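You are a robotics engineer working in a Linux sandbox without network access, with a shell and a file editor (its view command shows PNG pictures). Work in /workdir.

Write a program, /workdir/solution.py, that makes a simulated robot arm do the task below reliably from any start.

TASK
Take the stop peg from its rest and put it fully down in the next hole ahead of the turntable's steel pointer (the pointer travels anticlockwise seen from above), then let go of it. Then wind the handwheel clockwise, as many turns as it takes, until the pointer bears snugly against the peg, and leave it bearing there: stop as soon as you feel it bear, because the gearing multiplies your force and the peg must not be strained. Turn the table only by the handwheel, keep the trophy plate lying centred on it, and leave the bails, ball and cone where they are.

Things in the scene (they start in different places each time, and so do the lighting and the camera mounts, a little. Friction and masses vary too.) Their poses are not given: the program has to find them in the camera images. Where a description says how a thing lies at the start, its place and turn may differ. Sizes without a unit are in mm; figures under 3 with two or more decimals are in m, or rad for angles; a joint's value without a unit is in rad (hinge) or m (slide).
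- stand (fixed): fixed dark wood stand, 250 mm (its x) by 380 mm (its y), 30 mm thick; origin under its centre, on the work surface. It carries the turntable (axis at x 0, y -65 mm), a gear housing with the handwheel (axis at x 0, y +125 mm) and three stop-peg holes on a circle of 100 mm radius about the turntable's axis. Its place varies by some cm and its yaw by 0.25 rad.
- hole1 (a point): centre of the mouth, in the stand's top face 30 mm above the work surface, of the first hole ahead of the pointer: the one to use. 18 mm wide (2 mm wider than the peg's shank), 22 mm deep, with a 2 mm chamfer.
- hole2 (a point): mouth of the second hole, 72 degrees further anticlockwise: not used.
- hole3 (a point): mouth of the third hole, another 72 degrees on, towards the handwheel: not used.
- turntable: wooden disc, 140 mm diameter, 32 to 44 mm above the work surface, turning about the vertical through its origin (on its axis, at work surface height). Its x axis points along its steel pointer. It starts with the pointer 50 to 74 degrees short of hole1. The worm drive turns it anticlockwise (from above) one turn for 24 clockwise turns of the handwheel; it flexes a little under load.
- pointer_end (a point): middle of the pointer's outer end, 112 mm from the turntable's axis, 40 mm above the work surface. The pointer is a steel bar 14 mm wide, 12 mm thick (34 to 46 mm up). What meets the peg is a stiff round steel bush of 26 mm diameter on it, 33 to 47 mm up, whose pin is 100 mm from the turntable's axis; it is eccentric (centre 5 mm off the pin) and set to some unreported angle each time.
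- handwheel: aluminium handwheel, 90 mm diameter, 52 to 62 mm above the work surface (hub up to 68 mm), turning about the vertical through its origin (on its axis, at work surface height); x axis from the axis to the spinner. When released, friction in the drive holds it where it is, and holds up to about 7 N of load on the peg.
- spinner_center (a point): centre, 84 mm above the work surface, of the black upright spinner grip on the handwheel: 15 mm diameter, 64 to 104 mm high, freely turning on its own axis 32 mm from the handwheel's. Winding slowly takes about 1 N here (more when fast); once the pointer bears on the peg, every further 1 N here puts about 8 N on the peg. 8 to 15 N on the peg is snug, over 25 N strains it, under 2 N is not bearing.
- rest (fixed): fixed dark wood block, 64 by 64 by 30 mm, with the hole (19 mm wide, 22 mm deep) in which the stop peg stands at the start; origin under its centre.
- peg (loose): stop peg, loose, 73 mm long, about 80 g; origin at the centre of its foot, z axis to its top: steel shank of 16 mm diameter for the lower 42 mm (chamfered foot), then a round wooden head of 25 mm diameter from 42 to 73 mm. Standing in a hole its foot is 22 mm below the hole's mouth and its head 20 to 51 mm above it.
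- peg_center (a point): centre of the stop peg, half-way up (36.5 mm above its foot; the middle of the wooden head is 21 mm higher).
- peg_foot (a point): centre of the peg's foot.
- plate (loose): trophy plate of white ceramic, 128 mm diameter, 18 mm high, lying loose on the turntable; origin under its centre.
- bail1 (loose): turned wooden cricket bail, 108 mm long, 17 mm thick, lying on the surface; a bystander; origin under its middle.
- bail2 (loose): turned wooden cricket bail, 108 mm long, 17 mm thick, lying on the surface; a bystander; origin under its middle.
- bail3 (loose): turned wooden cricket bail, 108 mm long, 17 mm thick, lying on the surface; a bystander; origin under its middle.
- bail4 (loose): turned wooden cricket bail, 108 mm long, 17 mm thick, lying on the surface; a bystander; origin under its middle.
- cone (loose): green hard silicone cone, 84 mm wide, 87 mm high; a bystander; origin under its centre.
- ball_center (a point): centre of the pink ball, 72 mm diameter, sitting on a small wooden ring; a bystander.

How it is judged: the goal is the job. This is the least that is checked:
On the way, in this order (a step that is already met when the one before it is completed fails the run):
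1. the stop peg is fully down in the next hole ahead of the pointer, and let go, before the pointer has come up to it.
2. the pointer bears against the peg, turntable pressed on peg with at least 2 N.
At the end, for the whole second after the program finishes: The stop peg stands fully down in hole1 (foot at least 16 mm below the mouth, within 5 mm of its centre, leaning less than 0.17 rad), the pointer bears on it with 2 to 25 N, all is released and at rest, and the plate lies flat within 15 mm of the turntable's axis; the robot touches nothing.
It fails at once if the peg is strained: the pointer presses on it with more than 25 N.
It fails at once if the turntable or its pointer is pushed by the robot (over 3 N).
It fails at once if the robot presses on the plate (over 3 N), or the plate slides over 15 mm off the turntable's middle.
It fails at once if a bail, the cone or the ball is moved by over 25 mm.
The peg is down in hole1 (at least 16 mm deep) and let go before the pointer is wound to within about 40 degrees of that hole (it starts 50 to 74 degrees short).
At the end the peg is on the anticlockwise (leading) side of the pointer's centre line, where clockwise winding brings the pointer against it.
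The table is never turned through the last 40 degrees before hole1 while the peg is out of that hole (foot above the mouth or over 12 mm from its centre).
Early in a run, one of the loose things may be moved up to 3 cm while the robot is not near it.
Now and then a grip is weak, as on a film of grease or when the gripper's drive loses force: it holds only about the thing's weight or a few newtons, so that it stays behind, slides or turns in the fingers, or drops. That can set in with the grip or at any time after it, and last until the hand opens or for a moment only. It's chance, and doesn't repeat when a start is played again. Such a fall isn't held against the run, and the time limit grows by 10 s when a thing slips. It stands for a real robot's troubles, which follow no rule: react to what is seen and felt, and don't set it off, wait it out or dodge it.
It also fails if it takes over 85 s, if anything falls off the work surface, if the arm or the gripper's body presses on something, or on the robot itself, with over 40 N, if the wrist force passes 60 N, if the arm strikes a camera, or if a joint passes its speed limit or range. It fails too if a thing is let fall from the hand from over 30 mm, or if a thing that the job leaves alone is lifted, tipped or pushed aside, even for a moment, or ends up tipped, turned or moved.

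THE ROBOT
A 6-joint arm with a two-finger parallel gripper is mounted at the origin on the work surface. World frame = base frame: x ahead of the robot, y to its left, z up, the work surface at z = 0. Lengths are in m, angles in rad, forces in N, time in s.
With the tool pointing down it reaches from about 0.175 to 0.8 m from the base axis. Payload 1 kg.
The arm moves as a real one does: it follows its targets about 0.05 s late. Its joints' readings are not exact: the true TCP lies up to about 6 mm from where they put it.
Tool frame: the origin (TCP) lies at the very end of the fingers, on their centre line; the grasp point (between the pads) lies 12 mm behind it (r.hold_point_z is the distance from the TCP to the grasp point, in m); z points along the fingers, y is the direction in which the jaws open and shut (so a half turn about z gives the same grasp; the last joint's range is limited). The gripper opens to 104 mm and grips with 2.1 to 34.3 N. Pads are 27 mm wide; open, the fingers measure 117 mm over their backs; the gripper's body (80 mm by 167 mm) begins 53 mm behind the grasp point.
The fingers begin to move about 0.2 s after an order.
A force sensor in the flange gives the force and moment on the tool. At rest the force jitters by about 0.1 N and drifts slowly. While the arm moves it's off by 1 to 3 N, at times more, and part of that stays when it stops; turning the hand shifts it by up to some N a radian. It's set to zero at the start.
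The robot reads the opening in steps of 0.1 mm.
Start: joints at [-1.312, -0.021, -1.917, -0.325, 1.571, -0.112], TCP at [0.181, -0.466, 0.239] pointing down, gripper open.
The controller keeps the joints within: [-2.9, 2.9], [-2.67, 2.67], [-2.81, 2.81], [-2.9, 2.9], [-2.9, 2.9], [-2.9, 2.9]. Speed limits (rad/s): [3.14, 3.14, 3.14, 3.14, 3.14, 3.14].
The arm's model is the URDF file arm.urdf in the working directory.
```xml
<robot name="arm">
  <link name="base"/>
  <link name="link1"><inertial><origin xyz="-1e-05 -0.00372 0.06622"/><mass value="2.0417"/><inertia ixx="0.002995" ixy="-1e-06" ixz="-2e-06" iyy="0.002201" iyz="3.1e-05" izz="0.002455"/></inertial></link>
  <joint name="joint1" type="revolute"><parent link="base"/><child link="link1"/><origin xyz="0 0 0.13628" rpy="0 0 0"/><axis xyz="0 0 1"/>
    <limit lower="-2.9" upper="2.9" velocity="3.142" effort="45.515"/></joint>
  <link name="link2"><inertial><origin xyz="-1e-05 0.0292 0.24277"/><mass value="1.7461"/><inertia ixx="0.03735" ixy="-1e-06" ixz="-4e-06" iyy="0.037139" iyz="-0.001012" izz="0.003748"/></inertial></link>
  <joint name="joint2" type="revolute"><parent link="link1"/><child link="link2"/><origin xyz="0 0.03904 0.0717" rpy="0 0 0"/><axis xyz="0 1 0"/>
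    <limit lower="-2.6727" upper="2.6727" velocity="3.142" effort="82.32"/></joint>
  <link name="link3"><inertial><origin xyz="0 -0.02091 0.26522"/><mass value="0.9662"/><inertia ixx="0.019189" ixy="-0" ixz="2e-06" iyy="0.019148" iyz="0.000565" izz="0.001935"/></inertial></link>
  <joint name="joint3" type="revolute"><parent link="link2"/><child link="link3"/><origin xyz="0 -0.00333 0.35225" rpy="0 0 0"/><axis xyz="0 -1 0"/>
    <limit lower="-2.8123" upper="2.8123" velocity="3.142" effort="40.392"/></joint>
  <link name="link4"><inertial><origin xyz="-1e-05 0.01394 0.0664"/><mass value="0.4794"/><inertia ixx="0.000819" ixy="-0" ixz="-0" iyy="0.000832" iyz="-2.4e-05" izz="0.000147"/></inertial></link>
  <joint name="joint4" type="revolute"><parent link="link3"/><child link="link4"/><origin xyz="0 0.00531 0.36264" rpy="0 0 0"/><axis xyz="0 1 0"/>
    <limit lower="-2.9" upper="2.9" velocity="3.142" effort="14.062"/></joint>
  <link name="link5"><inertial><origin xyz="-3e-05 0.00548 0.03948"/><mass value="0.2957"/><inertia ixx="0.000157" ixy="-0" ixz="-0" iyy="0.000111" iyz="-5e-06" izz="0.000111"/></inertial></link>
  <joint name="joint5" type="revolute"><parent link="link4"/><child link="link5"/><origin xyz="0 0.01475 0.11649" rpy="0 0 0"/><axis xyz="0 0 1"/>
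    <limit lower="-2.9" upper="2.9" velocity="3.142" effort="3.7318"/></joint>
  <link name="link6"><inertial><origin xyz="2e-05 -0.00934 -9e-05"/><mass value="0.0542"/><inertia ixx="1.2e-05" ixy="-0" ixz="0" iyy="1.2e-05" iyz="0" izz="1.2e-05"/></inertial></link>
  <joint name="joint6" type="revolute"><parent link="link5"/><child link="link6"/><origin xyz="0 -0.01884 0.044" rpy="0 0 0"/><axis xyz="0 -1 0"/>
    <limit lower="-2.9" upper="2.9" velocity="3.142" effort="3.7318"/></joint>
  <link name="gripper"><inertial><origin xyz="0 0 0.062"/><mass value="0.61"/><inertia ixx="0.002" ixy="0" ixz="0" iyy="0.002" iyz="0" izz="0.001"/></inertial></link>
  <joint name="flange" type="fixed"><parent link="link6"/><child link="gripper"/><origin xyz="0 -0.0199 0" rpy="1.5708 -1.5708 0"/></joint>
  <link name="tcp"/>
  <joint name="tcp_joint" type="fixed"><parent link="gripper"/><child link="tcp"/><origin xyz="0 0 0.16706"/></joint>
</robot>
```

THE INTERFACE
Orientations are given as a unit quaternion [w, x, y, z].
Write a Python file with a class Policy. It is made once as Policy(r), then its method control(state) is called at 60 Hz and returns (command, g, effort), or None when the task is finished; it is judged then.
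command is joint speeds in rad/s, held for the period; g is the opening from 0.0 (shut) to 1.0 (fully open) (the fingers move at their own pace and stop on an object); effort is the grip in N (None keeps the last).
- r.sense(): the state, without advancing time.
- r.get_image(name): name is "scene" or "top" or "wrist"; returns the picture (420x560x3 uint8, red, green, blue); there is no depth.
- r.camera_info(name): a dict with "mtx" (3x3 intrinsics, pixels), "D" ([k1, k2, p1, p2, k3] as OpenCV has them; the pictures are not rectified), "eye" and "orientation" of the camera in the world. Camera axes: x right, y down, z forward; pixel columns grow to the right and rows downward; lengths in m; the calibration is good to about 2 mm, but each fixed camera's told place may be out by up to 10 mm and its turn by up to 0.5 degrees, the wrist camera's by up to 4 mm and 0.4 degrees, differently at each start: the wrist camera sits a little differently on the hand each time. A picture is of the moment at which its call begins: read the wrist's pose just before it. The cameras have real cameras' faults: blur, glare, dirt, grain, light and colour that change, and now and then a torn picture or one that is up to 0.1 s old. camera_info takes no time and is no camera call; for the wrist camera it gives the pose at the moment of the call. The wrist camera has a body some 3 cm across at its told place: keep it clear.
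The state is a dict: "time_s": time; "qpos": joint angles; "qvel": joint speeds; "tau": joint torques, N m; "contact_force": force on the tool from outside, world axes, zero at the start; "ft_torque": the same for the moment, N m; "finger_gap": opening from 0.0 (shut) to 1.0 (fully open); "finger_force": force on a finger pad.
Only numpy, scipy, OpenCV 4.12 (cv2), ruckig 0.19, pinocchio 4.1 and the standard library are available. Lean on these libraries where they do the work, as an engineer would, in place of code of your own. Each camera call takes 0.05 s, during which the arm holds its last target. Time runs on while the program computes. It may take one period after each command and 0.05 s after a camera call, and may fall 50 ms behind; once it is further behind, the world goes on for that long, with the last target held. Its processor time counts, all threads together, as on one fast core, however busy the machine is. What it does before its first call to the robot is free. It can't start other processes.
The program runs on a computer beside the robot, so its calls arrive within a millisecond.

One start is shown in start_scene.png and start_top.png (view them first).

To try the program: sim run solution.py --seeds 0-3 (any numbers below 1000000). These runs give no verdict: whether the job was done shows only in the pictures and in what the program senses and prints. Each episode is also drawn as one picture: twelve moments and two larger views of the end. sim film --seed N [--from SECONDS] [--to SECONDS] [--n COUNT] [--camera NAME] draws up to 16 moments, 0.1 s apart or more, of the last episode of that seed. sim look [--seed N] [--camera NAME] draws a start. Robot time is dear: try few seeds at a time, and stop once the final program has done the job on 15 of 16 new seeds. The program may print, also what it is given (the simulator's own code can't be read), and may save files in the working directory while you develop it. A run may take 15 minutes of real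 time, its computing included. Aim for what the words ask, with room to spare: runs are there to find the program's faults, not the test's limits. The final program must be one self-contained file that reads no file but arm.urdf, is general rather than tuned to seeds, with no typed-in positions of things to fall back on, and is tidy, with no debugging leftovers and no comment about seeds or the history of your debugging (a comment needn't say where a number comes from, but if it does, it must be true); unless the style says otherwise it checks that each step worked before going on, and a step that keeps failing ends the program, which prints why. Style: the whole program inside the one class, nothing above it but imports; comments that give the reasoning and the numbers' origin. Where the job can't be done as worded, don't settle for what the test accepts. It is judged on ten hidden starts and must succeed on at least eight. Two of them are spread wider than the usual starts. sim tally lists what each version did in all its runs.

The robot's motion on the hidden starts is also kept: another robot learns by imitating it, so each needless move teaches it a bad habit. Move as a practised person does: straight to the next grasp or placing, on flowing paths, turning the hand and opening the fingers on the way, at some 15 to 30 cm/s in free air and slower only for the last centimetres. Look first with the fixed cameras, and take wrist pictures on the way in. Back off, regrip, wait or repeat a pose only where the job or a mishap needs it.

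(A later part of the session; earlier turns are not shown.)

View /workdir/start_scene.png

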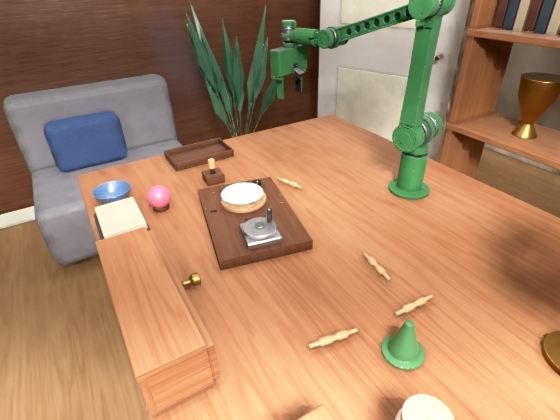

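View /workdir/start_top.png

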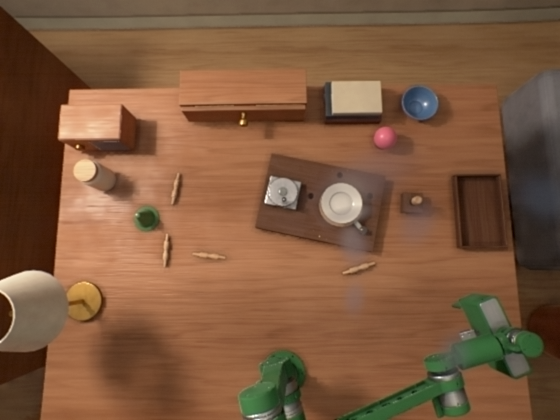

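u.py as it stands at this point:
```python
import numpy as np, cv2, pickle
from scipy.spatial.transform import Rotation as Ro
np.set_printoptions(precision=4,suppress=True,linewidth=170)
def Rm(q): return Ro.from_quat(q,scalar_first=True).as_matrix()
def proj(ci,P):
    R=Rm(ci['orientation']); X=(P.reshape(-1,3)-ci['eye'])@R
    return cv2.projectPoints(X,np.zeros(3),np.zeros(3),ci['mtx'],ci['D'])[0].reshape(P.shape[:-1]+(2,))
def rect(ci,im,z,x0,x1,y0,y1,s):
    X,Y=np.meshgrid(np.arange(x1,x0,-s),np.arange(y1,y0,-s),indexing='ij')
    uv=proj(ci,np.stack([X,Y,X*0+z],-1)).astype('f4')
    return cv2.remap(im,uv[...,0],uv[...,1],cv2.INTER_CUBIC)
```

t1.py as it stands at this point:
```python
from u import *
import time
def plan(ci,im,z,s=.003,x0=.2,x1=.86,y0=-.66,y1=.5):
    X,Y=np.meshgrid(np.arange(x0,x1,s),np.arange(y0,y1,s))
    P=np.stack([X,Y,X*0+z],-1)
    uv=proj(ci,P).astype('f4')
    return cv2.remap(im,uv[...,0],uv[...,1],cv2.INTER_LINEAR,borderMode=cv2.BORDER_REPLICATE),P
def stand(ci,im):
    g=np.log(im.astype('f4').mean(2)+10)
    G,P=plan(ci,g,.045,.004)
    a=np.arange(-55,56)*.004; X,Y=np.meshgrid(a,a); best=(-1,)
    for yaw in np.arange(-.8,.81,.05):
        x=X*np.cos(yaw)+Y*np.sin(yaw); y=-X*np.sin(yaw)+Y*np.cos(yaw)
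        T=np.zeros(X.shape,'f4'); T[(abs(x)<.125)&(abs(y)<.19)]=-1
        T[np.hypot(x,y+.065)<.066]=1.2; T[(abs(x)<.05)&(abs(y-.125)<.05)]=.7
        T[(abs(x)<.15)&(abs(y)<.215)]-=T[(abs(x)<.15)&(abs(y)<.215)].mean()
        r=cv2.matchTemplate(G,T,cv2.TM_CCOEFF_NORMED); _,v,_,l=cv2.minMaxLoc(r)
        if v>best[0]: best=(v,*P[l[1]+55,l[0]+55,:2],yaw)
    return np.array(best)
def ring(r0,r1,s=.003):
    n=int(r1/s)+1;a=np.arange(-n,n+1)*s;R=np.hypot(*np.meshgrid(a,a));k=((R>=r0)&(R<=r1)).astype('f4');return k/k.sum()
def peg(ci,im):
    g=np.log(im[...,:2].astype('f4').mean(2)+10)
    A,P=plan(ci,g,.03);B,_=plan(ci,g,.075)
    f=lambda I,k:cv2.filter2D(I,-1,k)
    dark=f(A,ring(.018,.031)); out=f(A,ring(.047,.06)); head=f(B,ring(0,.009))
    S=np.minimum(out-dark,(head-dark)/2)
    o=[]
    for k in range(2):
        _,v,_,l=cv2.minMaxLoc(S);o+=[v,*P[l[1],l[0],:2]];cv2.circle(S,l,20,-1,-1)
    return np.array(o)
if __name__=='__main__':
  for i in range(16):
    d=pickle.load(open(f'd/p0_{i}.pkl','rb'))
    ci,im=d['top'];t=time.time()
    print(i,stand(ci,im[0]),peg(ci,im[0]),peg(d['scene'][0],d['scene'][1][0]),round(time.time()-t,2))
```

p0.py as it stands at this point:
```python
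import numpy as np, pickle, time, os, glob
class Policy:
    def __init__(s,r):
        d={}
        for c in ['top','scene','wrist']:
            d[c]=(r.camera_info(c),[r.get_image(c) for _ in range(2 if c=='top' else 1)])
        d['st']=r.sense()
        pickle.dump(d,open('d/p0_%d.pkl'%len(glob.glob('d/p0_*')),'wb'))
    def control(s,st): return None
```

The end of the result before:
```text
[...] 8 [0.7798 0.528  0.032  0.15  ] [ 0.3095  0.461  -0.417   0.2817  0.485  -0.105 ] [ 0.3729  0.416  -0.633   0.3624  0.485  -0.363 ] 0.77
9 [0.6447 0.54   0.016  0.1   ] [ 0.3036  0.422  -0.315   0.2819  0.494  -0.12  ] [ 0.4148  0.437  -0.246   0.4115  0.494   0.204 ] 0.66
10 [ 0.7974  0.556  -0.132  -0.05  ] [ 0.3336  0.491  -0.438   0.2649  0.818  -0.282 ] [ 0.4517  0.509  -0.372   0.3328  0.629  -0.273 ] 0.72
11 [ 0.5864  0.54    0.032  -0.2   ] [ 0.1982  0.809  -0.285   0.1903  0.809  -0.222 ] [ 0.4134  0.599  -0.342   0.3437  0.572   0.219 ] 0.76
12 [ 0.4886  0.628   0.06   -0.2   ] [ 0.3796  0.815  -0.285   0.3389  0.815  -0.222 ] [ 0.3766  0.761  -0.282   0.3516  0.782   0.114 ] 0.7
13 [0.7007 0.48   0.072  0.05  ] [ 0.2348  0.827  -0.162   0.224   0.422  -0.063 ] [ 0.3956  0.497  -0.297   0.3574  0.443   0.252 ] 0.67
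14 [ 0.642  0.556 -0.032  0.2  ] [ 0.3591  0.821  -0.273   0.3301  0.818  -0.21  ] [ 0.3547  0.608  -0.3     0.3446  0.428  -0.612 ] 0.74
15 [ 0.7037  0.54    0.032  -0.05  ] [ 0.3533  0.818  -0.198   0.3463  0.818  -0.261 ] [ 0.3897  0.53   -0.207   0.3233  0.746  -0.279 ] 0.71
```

```bash
cd /workdir; cat > t2.py <<'E'
from t1 import *
def sect(I,r,s=.003,n=12):
    return np.sort([np.roll(I,(round(r/s*np.sin(a)),round(r/s*np.cos(a))),(0,1)) for a in np.arange(n)*2*np.pi/n],axis=0)
def peg(ci,im):
    g=cv2.GaussianBlur(np.log(im[...,:2].astype('f4').mean(2)+10),(0,0),1)
    A,P=plan(ci,g,.03);B,_=plan(ci,g,.078)
    dark=sect(A,.024)[7]; out=sect(A,.058)[3]; near=sect(B,.021)[8]
    S=np.minimum(out-dark,np.minimum((B-dark)/2,B-near))
    o=[]
    for k in range(2):
        _,v,_,l=cv2.minMaxLoc(S);o+=[v,*P[l[1],l[0],:2]];cv2.circle(S,l,20,-1,-1)
    return np.array(o)
if __name__=='__main__':
  for i in range(16):
    d=pickle.load(open(f'd/p0_{i}.pkl','rb'))
    ci,im=d['top'];t=time.time()
    print(i,peg(ci,im[0]),peg(d['scene'][0],d['scene'][1][0]),round(time.time()-t,2))
E
python t2.py
```

```text
0 [ 0.4365  0.545  -0.312   0.1094  0.539   0.267 ] [ 0.2058  0.545  -0.279   0.1639  0.5     0.435 ] 1.41
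1 [ 0.378   0.578  -0.303   0.0782  0.545  -0.153 ] [ 0.2642  0.614  -0.267   0.2602  0.53    0.18  ] 0.32
2 [ 0.3596  0.572  -0.414   0.1992  0.839  -0.174 ] [ 0.3224  0.587  -0.348   0.1231  0.542   0.375 ] 0.26
3 [ 0.2777  0.524  -0.435   0.1622  0.572  -0.162 ] [ 0.2537  0.545  -0.372   0.1903  0.563   0.183 ] 0.23
4 [ 0.3644  0.509  -0.459   0.3287  0.83   -0.459 ] [ 0.3267  0.536  -0.429   0.2586  0.494   0.402 ] 0.23
5 [ 0.4218  0.428  -0.321   0.1149  0.404   0.369 ] [ 0.3899  0.455  -0.297   0.212   0.425  -0.351 ] 0.34
6 [ 0.3171  0.548  -0.279   0.0972  0.554   0.102 ] [ 0.193   0.56   -0.24    0.1375  0.59    0.219 ] 0.32
7 [ 0.319   0.542  -0.447   0.1444  0.506  -0.279 ] [ 0.3722  0.554  -0.384   0.0765  0.401  -0.186 ] 0.32
8 [ 0.4288  0.452  -0.405   0.1495  0.818   0.117 ] [ 0.2229  0.476  -0.363   0.0852  0.749  -0.282 ] 0.3
9 [ 0.3149  0.419  -0.309   0.1939  0.5    -0.117 ] [ 0.4065  0.434  -0.252   0.2069  0.407  -0.306 ] 0.3
10 [ 0.4184  0.488  -0.426   0.2398  0.839  -0.465 ] [ 0.3822  0.506  -0.378   0.1013  0.548   0.372 ] 0.31
11 [ 0.1776  0.584  -0.345   0.0901  0.473  -0.108 ] [ 0.3488  0.611  -0.306   0.1583  0.749  -0.285 ] 0.32
12 [ 0.2399  0.554  -0.33    0.2078  0.59    0.141 ] [ 0.2949  0.575  -0.288   0.2651  0.773   0.12  ] 0.27
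13 [ 0.237  0.488 -0.342  0.165  0.425 -0.063] [ 0.2595  0.479  -0.342   0.2038  0.509   0.255 ] 0.24
14 [ 0.2654  0.578  -0.357   0.2209  0.53   -0.171 ] [ 0.3249  0.608  -0.303   0.1761  0.587  -0.36  ] 0.22
15 [ 0.384   0.515  -0.258   0.1534  0.494  -0.117 ] [ 0.2584  0.77    0.12    0.2491  0.512  -0.246 ] 0.22
```

```bash
cd /workdir; cat > p1.py <<'E'
import numpy as np, cv2, pickle, glob, pinocchio as pin, ruckig
from scipy.spatial.transform import Rotation as Ro
E
python - <<'E'
import re
u=open('/workdir/u.py').read(); t1=open('/workdir/t1.py').read(); t2=open('/workdir/t2.py').read()
s=open('/workdir/p1.py').read()+u+t1.split('import time\n')[1].split('def ring')[0]+t2.split('import *\n')[1].split('if __name__')[0]
s+='''
class Policy:
    def __init__(s,r):
        s.m=pin.buildModelFromUrdf('arm.urdf');s.d=s.m.createData();s.f=s.m.getFrameId('tcp')
        s.r=r;s.g=1.;s.log=[];s.pics=[];s.gen=s.run()
    def fk(s,q):
        pin.framesForwardKinematics(s.m,s.d,q);return s.d.oMf[s.f].copy()
    def step(s,x):
        R=Ro.from_euler('z',x[3]).as_matrix()@np.diag([1,-1,-1.]);q=s.q.copy()
        for _ in range(2):
            T=s.fk(q);J=pin.computeFrameJacobian(s.m,s.d,q,s.f,pin.LOCAL_WORLD_ALIGNED)
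            q+=np.linalg.solve(J,np.r_[x[:3]-T.translation,pin.log3(R@T.rotation.T)])
        v=np.clip((q-s.q)*60,-2,2);s.q=s.q+v/60;s.x=np.array(x);return v
    def move(s,x,v=.25):
        o=ruckig.Ruckig(4,1/60);i=ruckig.InputParameter(4);u=ruckig.OutputParameter(4)
        i.current_position=list(s.x);i.target_position=list(x);i.max_velocity=[v]*3+[1.5];i.max_acceleration=[1]*3+[5];i.max_jerk=[8]*3+[40]
        while True:
            res=o.update(i,u);u.pass_to_input(i);yield s.step(np.array(u.new_position))
            if res!=ruckig.Result.Working:break
    def wait(s,t):
        for _ in range(int(t*60)): yield s.step(s.x)
    def pic(s,n,c='wrist'):
        st=s.r.sense();ci=s.r.camera_info(c);im=s.r.get_image(c);s.pics.append((n,ci,im,st));return ci,im
    def run(s):
        ci,im=s.pic('top','top');S=stand(ci,im)[1:];P=peg(ci,im)[1:3];print(S,P,s.r.sense()['time_s'])
        s.q=s.r.sense()['qpos'].copy();T=s.fk(s.q);s.x=np.r_[T.translation,np.arctan2(T.rotation[1,0],T.rotation[0,0])]
        W=lambda x,y:S[:2]+Ro.from_euler('z',S[2]).as_matrix()[:2,:2]@[x,y]
        H=W(.05,-.065-.0866);yaw=S[2]-1.05
        yield from s.move([*P,.14,yaw]);yield from s.wait(.2);s.pic('peg')
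        yield from s.move([*P,.10,yaw]);yield from s.wait(.2);s.pic('peg2')
        s.g=.5
        yield from s.move([*H,.12,yaw]);yield from s.wait(.2);s.pic('hole')
        yield from s.move([*W(0,.125),.16,S[2]]);yield from s.wait(.2);s.pic('wheel')
        pickle.dump((s.pics,s.log,S,P),open('d/p1_%d.pkl'%len(glob.glob('d/p1_*')),'wb'))
    def control(s,st):
        v=next(s.gen,None)
        if v is None:return None
        s.log.append((st,s.q.copy()))
        return v,s.g,20.
'''
open('/workdir/p1.py','w').write(s)
E
for s in 0 9 11; do sim run p1.py --seeds $s; done
python -c "
from u import *
cv2.imwrite('m.png',np.vstack([np.hstack([p[2][...,::-1] for p in pickle.load(open(f'd/p1_{i}.pkl','rb'))[0][1:]]) for i in range(3)]))"
```

View /workdir/m.png

```text
seed 0: ran (8.42 s, 0.77 s of it while the program computed)
  peaks (forces smoothed over 0.04 s; joint_speed as a share of its limit): {'wrist_N': 1.44, 'joint_speed': 0.17}
  printed:
    [ 0.568  0.1   -0.05 ] [ 0.545 -0.312] 0.8167
seed 0 drawn, picture: /workdir/pics/film_17_0.png
1 run
seed 9: ran (7.21 s, 0.38 s of it while the program computed)
  peaks (forces smoothed over 0.04 s; joint_speed as a share of its limit): {'wrist_N': 1.64, 'joint_speed': 0.2}
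  printed:
    [0.54  0.016 0.1  ] [ 0.419 -0.309] 0.425
seed 9 drawn, picture: /workdir/pics/film_18_9.png
1 run
seed 11: ran (7.99 s, 0.34 s of it while the program computed)
  peaks (forces smoothed over 0.04 s; joint_speed as a share of its limit): {'wrist_N': 1.33, 'joint_speed': 0.19}
  printed:
    [ 0.54   0.032 -0.2  ] [ 0.584 -0.345] 0.3917
seed 11 drawn, picture: /workdir/pics/film_19_11.png
1 run
```

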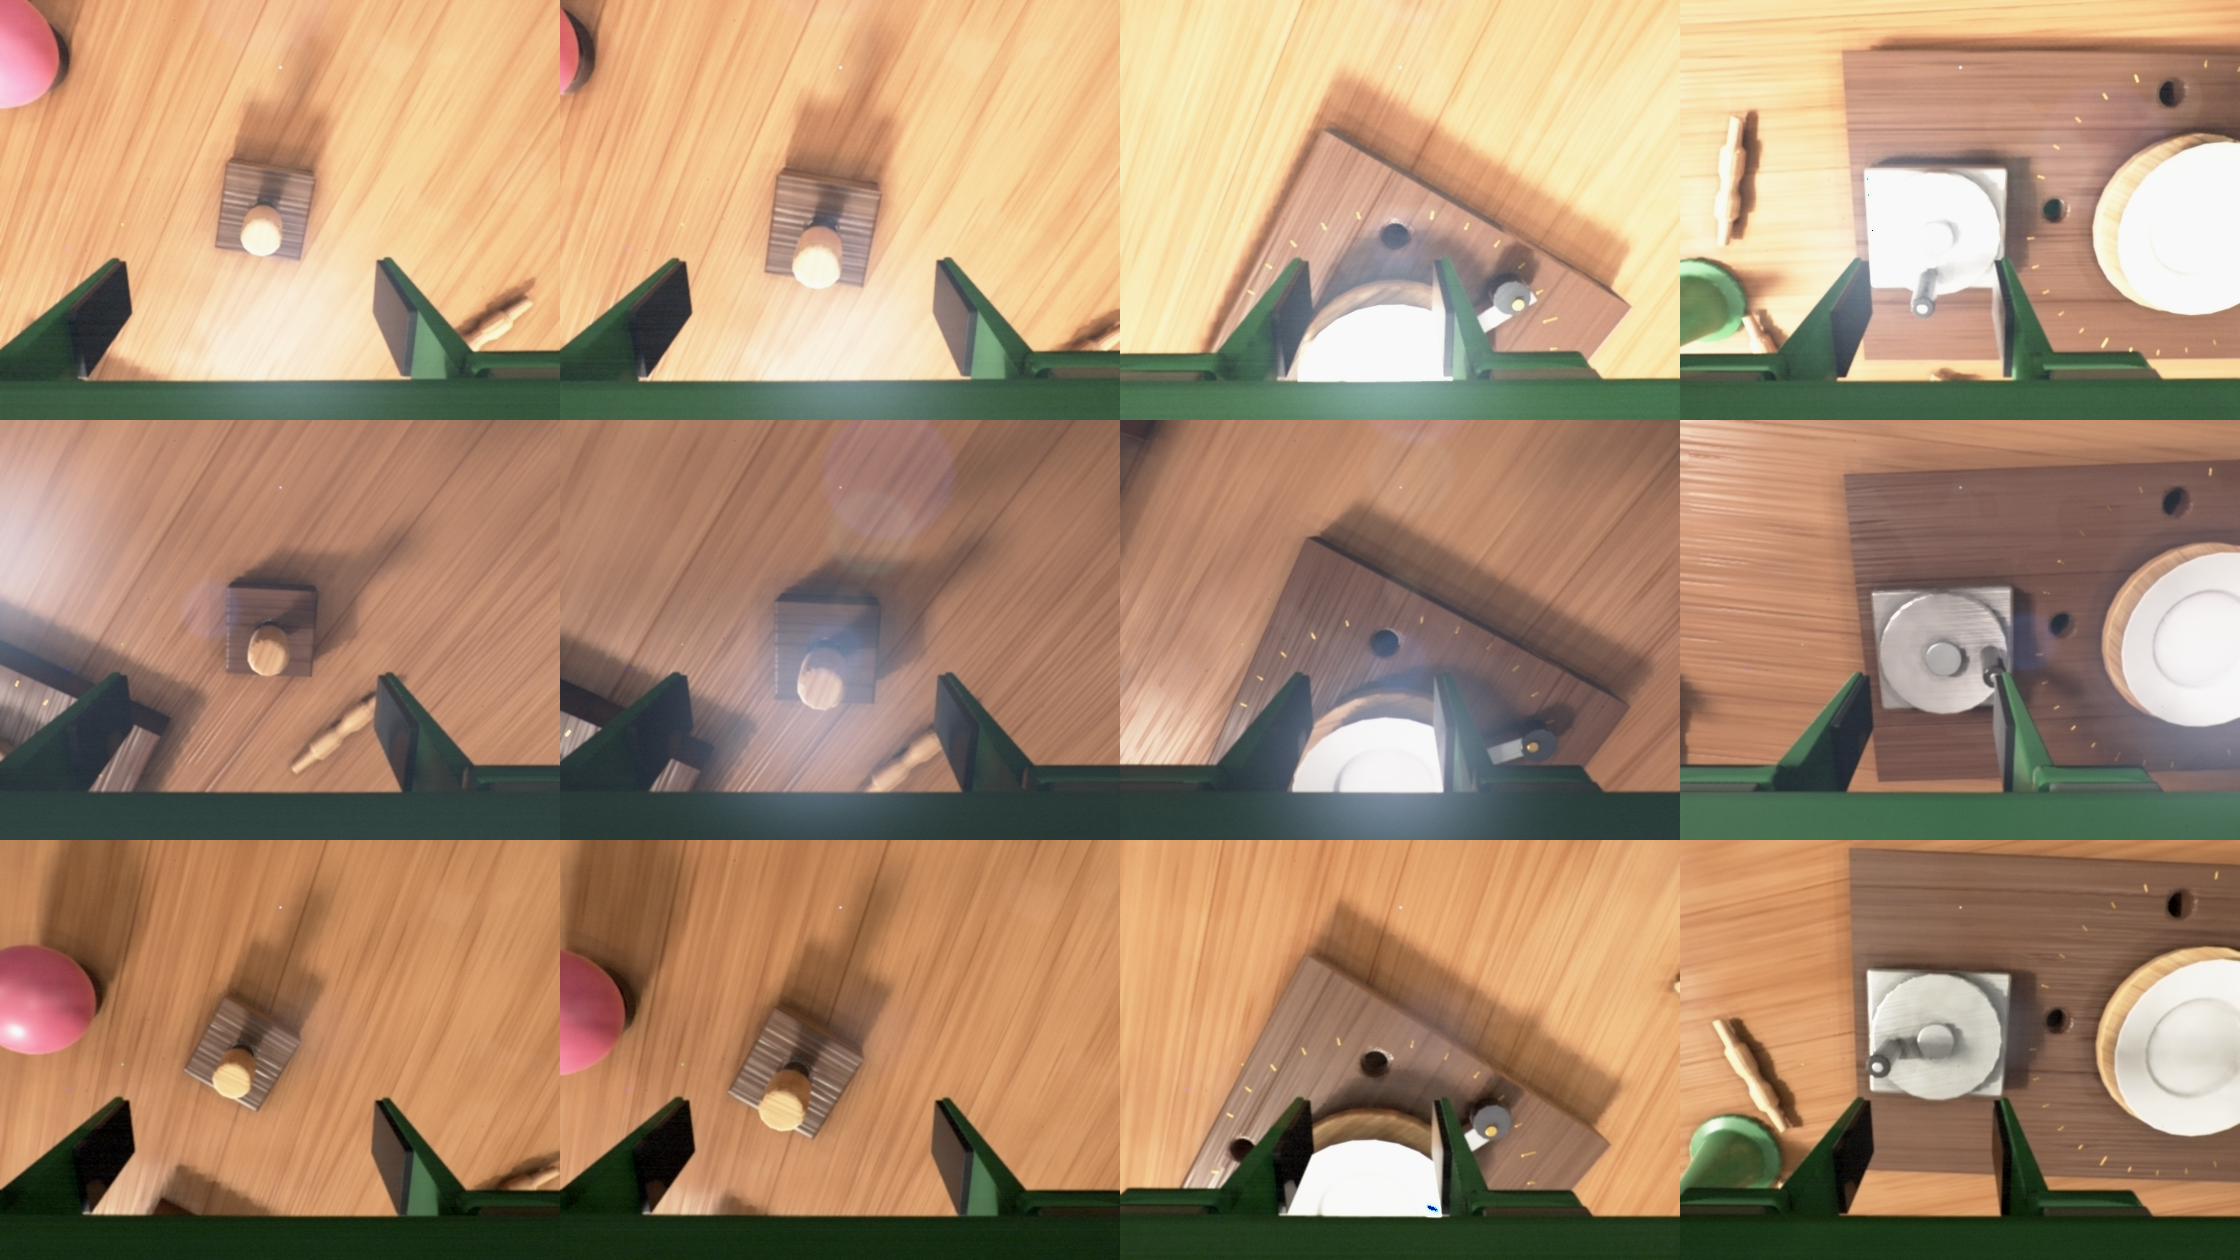

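```bash
cd /workdir; python -c "
from u import *
rows=[]
for i in range(3):
    p,log,S,P=pickle.load(open(f'd/p1_{i}.pkl','rb'))
    c=lambda im,x,y,w:cv2.resize(im[y-w:y+w,x-w:x+w,::-1],(520,520),interpolation=cv2.INTER_CUBIC)
    rows.append(np.hstack([c(p[2][2],250,240,65),c(p[3][2],265,225,40),c(p[3][2],390,300,52),c(p[4][2],260,230,104)]))
    if i==0:
      for st,q in log[::25]: print(round(st['time_s'],2),st['qpos']-q,st['contact_force'],st['ft_torque'],round(st['finger_gap'],3))
cv2.imwrite('m.png',np.vstack(rows))"
```

View /workdir/m.png

```text
0.0 [-0.0007  0.0043  0.0088  0.0148  0.0016 -0.0007] [0. 0. 0.] [-0.0001 -0.0008  0.0005] 1.0
1.23 [-0.0353 -0.0131  0.0035  0.0078 -0.0028 -0.032 ] [-0.6813  0.3169 -0.1932] [ 0.0005  0.0255 -0.0094] 1.0
1.65 [-0.0301 -0.0232 -0.012   0.0061  0.0003 -0.0249] [-0.3542  0.9349  1.1432] [0.0165 0.0293 0.0046] 1.0
2.07 [-0.0257 -0.0297 -0.0235  0.0011  0.0003 -0.0205] [-0.716  -0.8266 -0.4968] [-0.0107  0.0485  0.0043] 1.0
2.48 [-0.0117 -0.0172 -0.0101  0.0015  0.0005 -0.0084] [-1.1216 -0.7201 -0.3736] [-0.0277  0.0191 -0.0039] 1.0
2.95 [ 0.0006 -0.0025  0.0038 -0.0038 -0.0032  0.0007] [-0.6663  0.3361 -0.054 ] [ 0.012   0.0284 -0.0032] 1.0
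3.37 [-0.0002 -0.0046  0.0066  0.0023 -0.0021  0.0002] [-0.9526 -0.7844 -0.3538] [-0.0025  0.0486  0.0069] 1.0
3.83 [-0.0102 -0.0004 -0.0002 -0.0088 -0.0017 -0.0078] [-0.683   0.0297  0.3606] [0.0112 0.0327 0.0029] 1.0
4.25 [-0.0253  0.008   0.0142 -0.0032 -0.0012 -0.0268] [-0.5791 -1.4147  0.7704] [-0.0062  0.0147  0.004 ] 0.504
4.67 [-0.0224  0.0014  0.0042 -0.008  -0.0011 -0.0253] [-0.6007 -1.6083 -0.8067] [ 0.0005  0.0327 -0.0037] 0.5
5.08 [ 0.0023 -0.0036  0.0003 -0.0071  0.0009 -0.0009] [-0.6733  0.0957 -0.4316] [ 0.0328  0.0127 -0.0037] 0.5
5.55 [-0.0156  0.0094  0.0119 -0.0071 -0.0041  0.0213] [-0.7527 -1.9759  0.6968] [-0.1798  0.0384 -0.0076] 0.5
5.97 [-0.0301  0.005   0.0063 -0.0092 -0.0021  0.0266] [-1.0368 -0.5037  1.9212] [-0.0017  0.1077  0.0106] 0.5
6.38 [-0.0265 -0.0044 -0.0071 -0.0121 -0.0021  0.0245] [-5.248  -2.208   0.1063] [-0.0438  0.1774  0.039 ] 0.5
6.8 [-0.0023  0.0019  0.0034 -0.0077  0.0017  0.0021] [-6.7579 -2.6208 -0.2459] [-0.0402  0.2303  0.0488] 0.5
```

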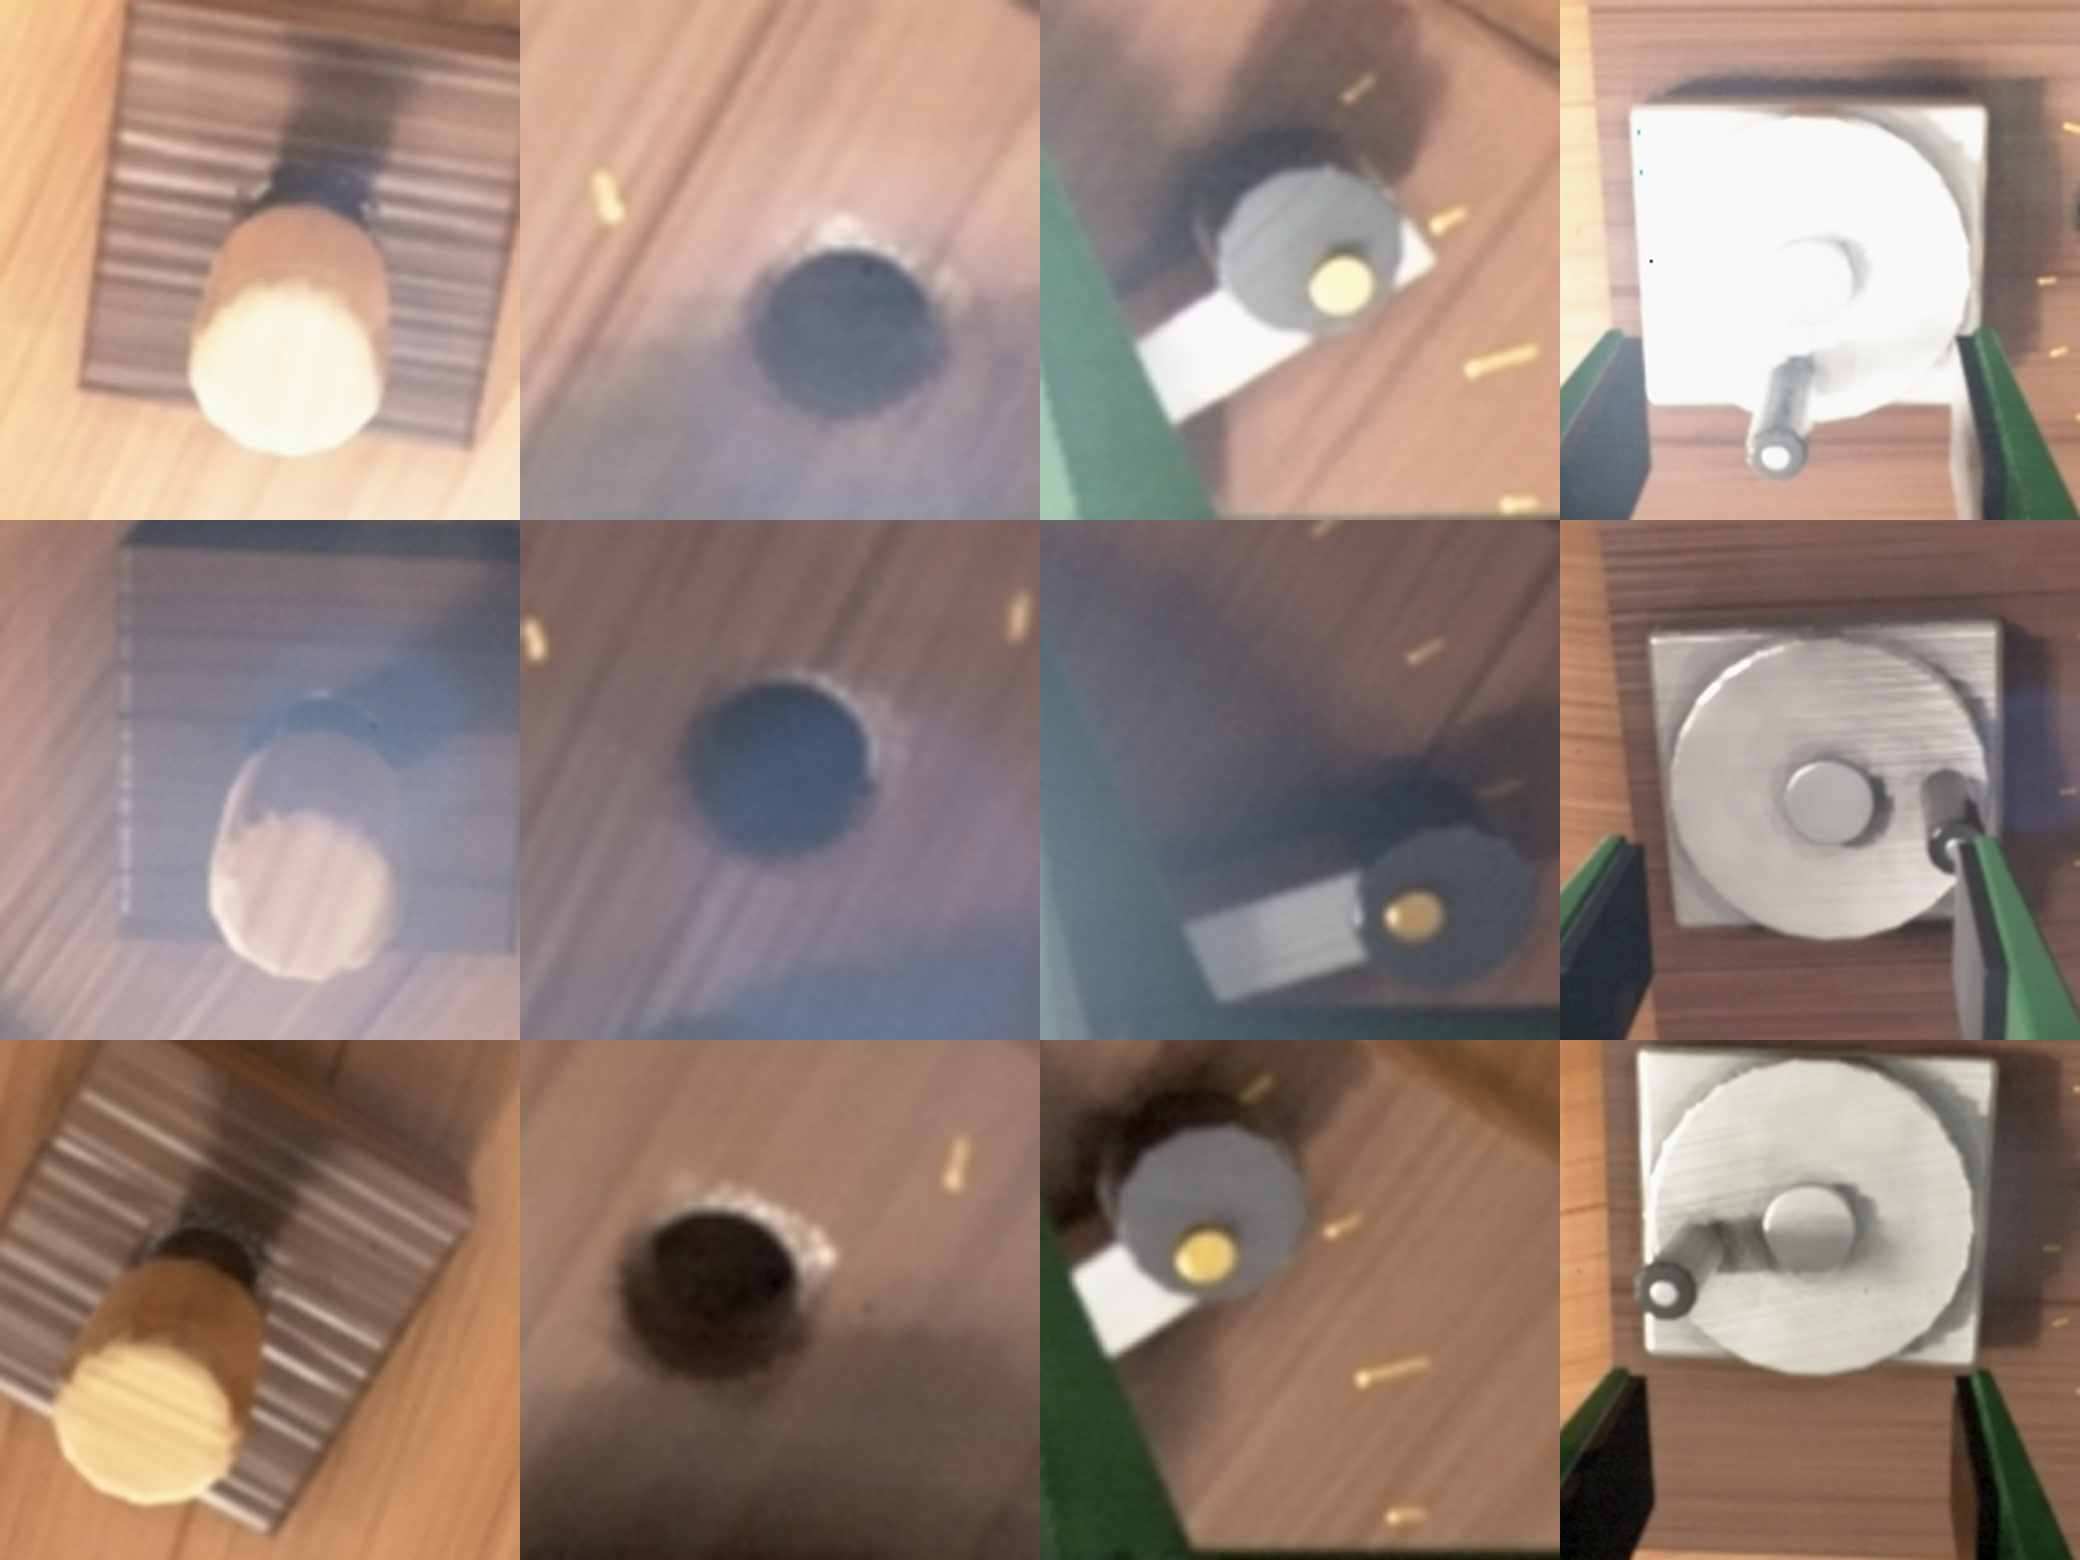

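```bash
cd /workdir; python -c "import matplotlib" ; cat >> u.py <<'E'
def plot(panels,fn='m.png',W=1800,H=230):
    out=[]
    for name,t,Y in panels:
        Y=np.asarray(Y,float).reshape(len(t),-1);t=np.asarray(t);im=np.full((H,W,3),255,'u1');lo,hi=np.nanmin(Y),np.nanmax(Y);hi+=1e-9
        fx=lambda x:60+(x-t.min())/(np.ptp(t))*(W-70);fy=lambda y:H-15-(y-lo)/(hi-lo)*(H-30)
        def tk(a,b,n):
            s=10**np.floor(np.log10((b-a)/n));s*=[k for k in(1,2,5,10) if s*k>=(b-a)/n][0];return np.arange(np.ceil(a/s)*s,b,s)
        for v in tk(lo,hi,8): cv2.line(im,(60,int(fy(v))),(W,int(fy(v))),(220,)*3);cv2.putText(im,'%.4g'%round(v,6),(2,int(fy(v))+4),0,.4,(0,0,0))
        for v in tk(t.min(),t.max(),25): cv2.line(im,(int(fx(v)),0),(int(fx(v)),H-12),(220,)*3);cv2.putText(im,'%.4g'%v,(int(fx(v))-8,H-2),0,.4,(0,0,0))
        for k in range(Y.shape[1]): cv2.polylines(im,[np.c_[fx(t),fy(Y[:,k])].astype('i4')],False,[(0,0,220),(0,150,0),(220,0,0),(0,150,220),(200,0,200),(0,0,0)][k%6],1,cv2.LINE_AA)
        cv2.putText(im,name,(70,14),0,.55,(0,0,0));out.append(im)
    cv2.imwrite(fn,np.vstack(out))
import pinocchio as pin
_m=pin.buildModelFromUrdf('arm.urdf');_d=_m.createData()
def fk(q):
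    pin.framesForwardKinematics(_m,_d,q);return _d.oMf[_m.getFrameId('tcp')].copy()
E
python -c "
from u import *
o=[]
for i in range(2):
    p,log,S,P=pickle.load(open(f'd/p1_{i}.pkl','rb'));log=log[1:]
    t=[l[0]['time_s'] for l in log]
    o+=[('err mm',t,np.clip([1e3*(fk(l[0]['qpos']).translation-fk(l[1]).translation) for l in log],-12,12)),('F',t,[l[0]['contact_force'] for l in log]),('M',t,[l[0]['ft_torque'] for l in log]),('tau-g',t,[l[0]['tau']-pin.computeGeneralizedGravity(_m,_d,l[0]['qpos']) for l in log])] if 0 else []
    import u
    o+=[('err mm',t,np.clip([1e3*(fk(l[0]['qpos']).translation-fk(l[1]).translation) for l in log],-12,12)),('F',t,[l[0]['contact_force'] for l in log]),('M',t,[l[0]['ft_torque'] for l in log]),('tau-g',t,[l[0]['tau']-pin.computeGeneralizedGravity(u._m,u._d,l[0]['qpos']) for l in log])]
plot(o)"
```

View /workdir/m.png

```text
Traceback (most recent call last):
  File "<string>", line 1, in <module>
    import matplotlib
ModuleNotFoundError: No module named 'matplotlib'
```

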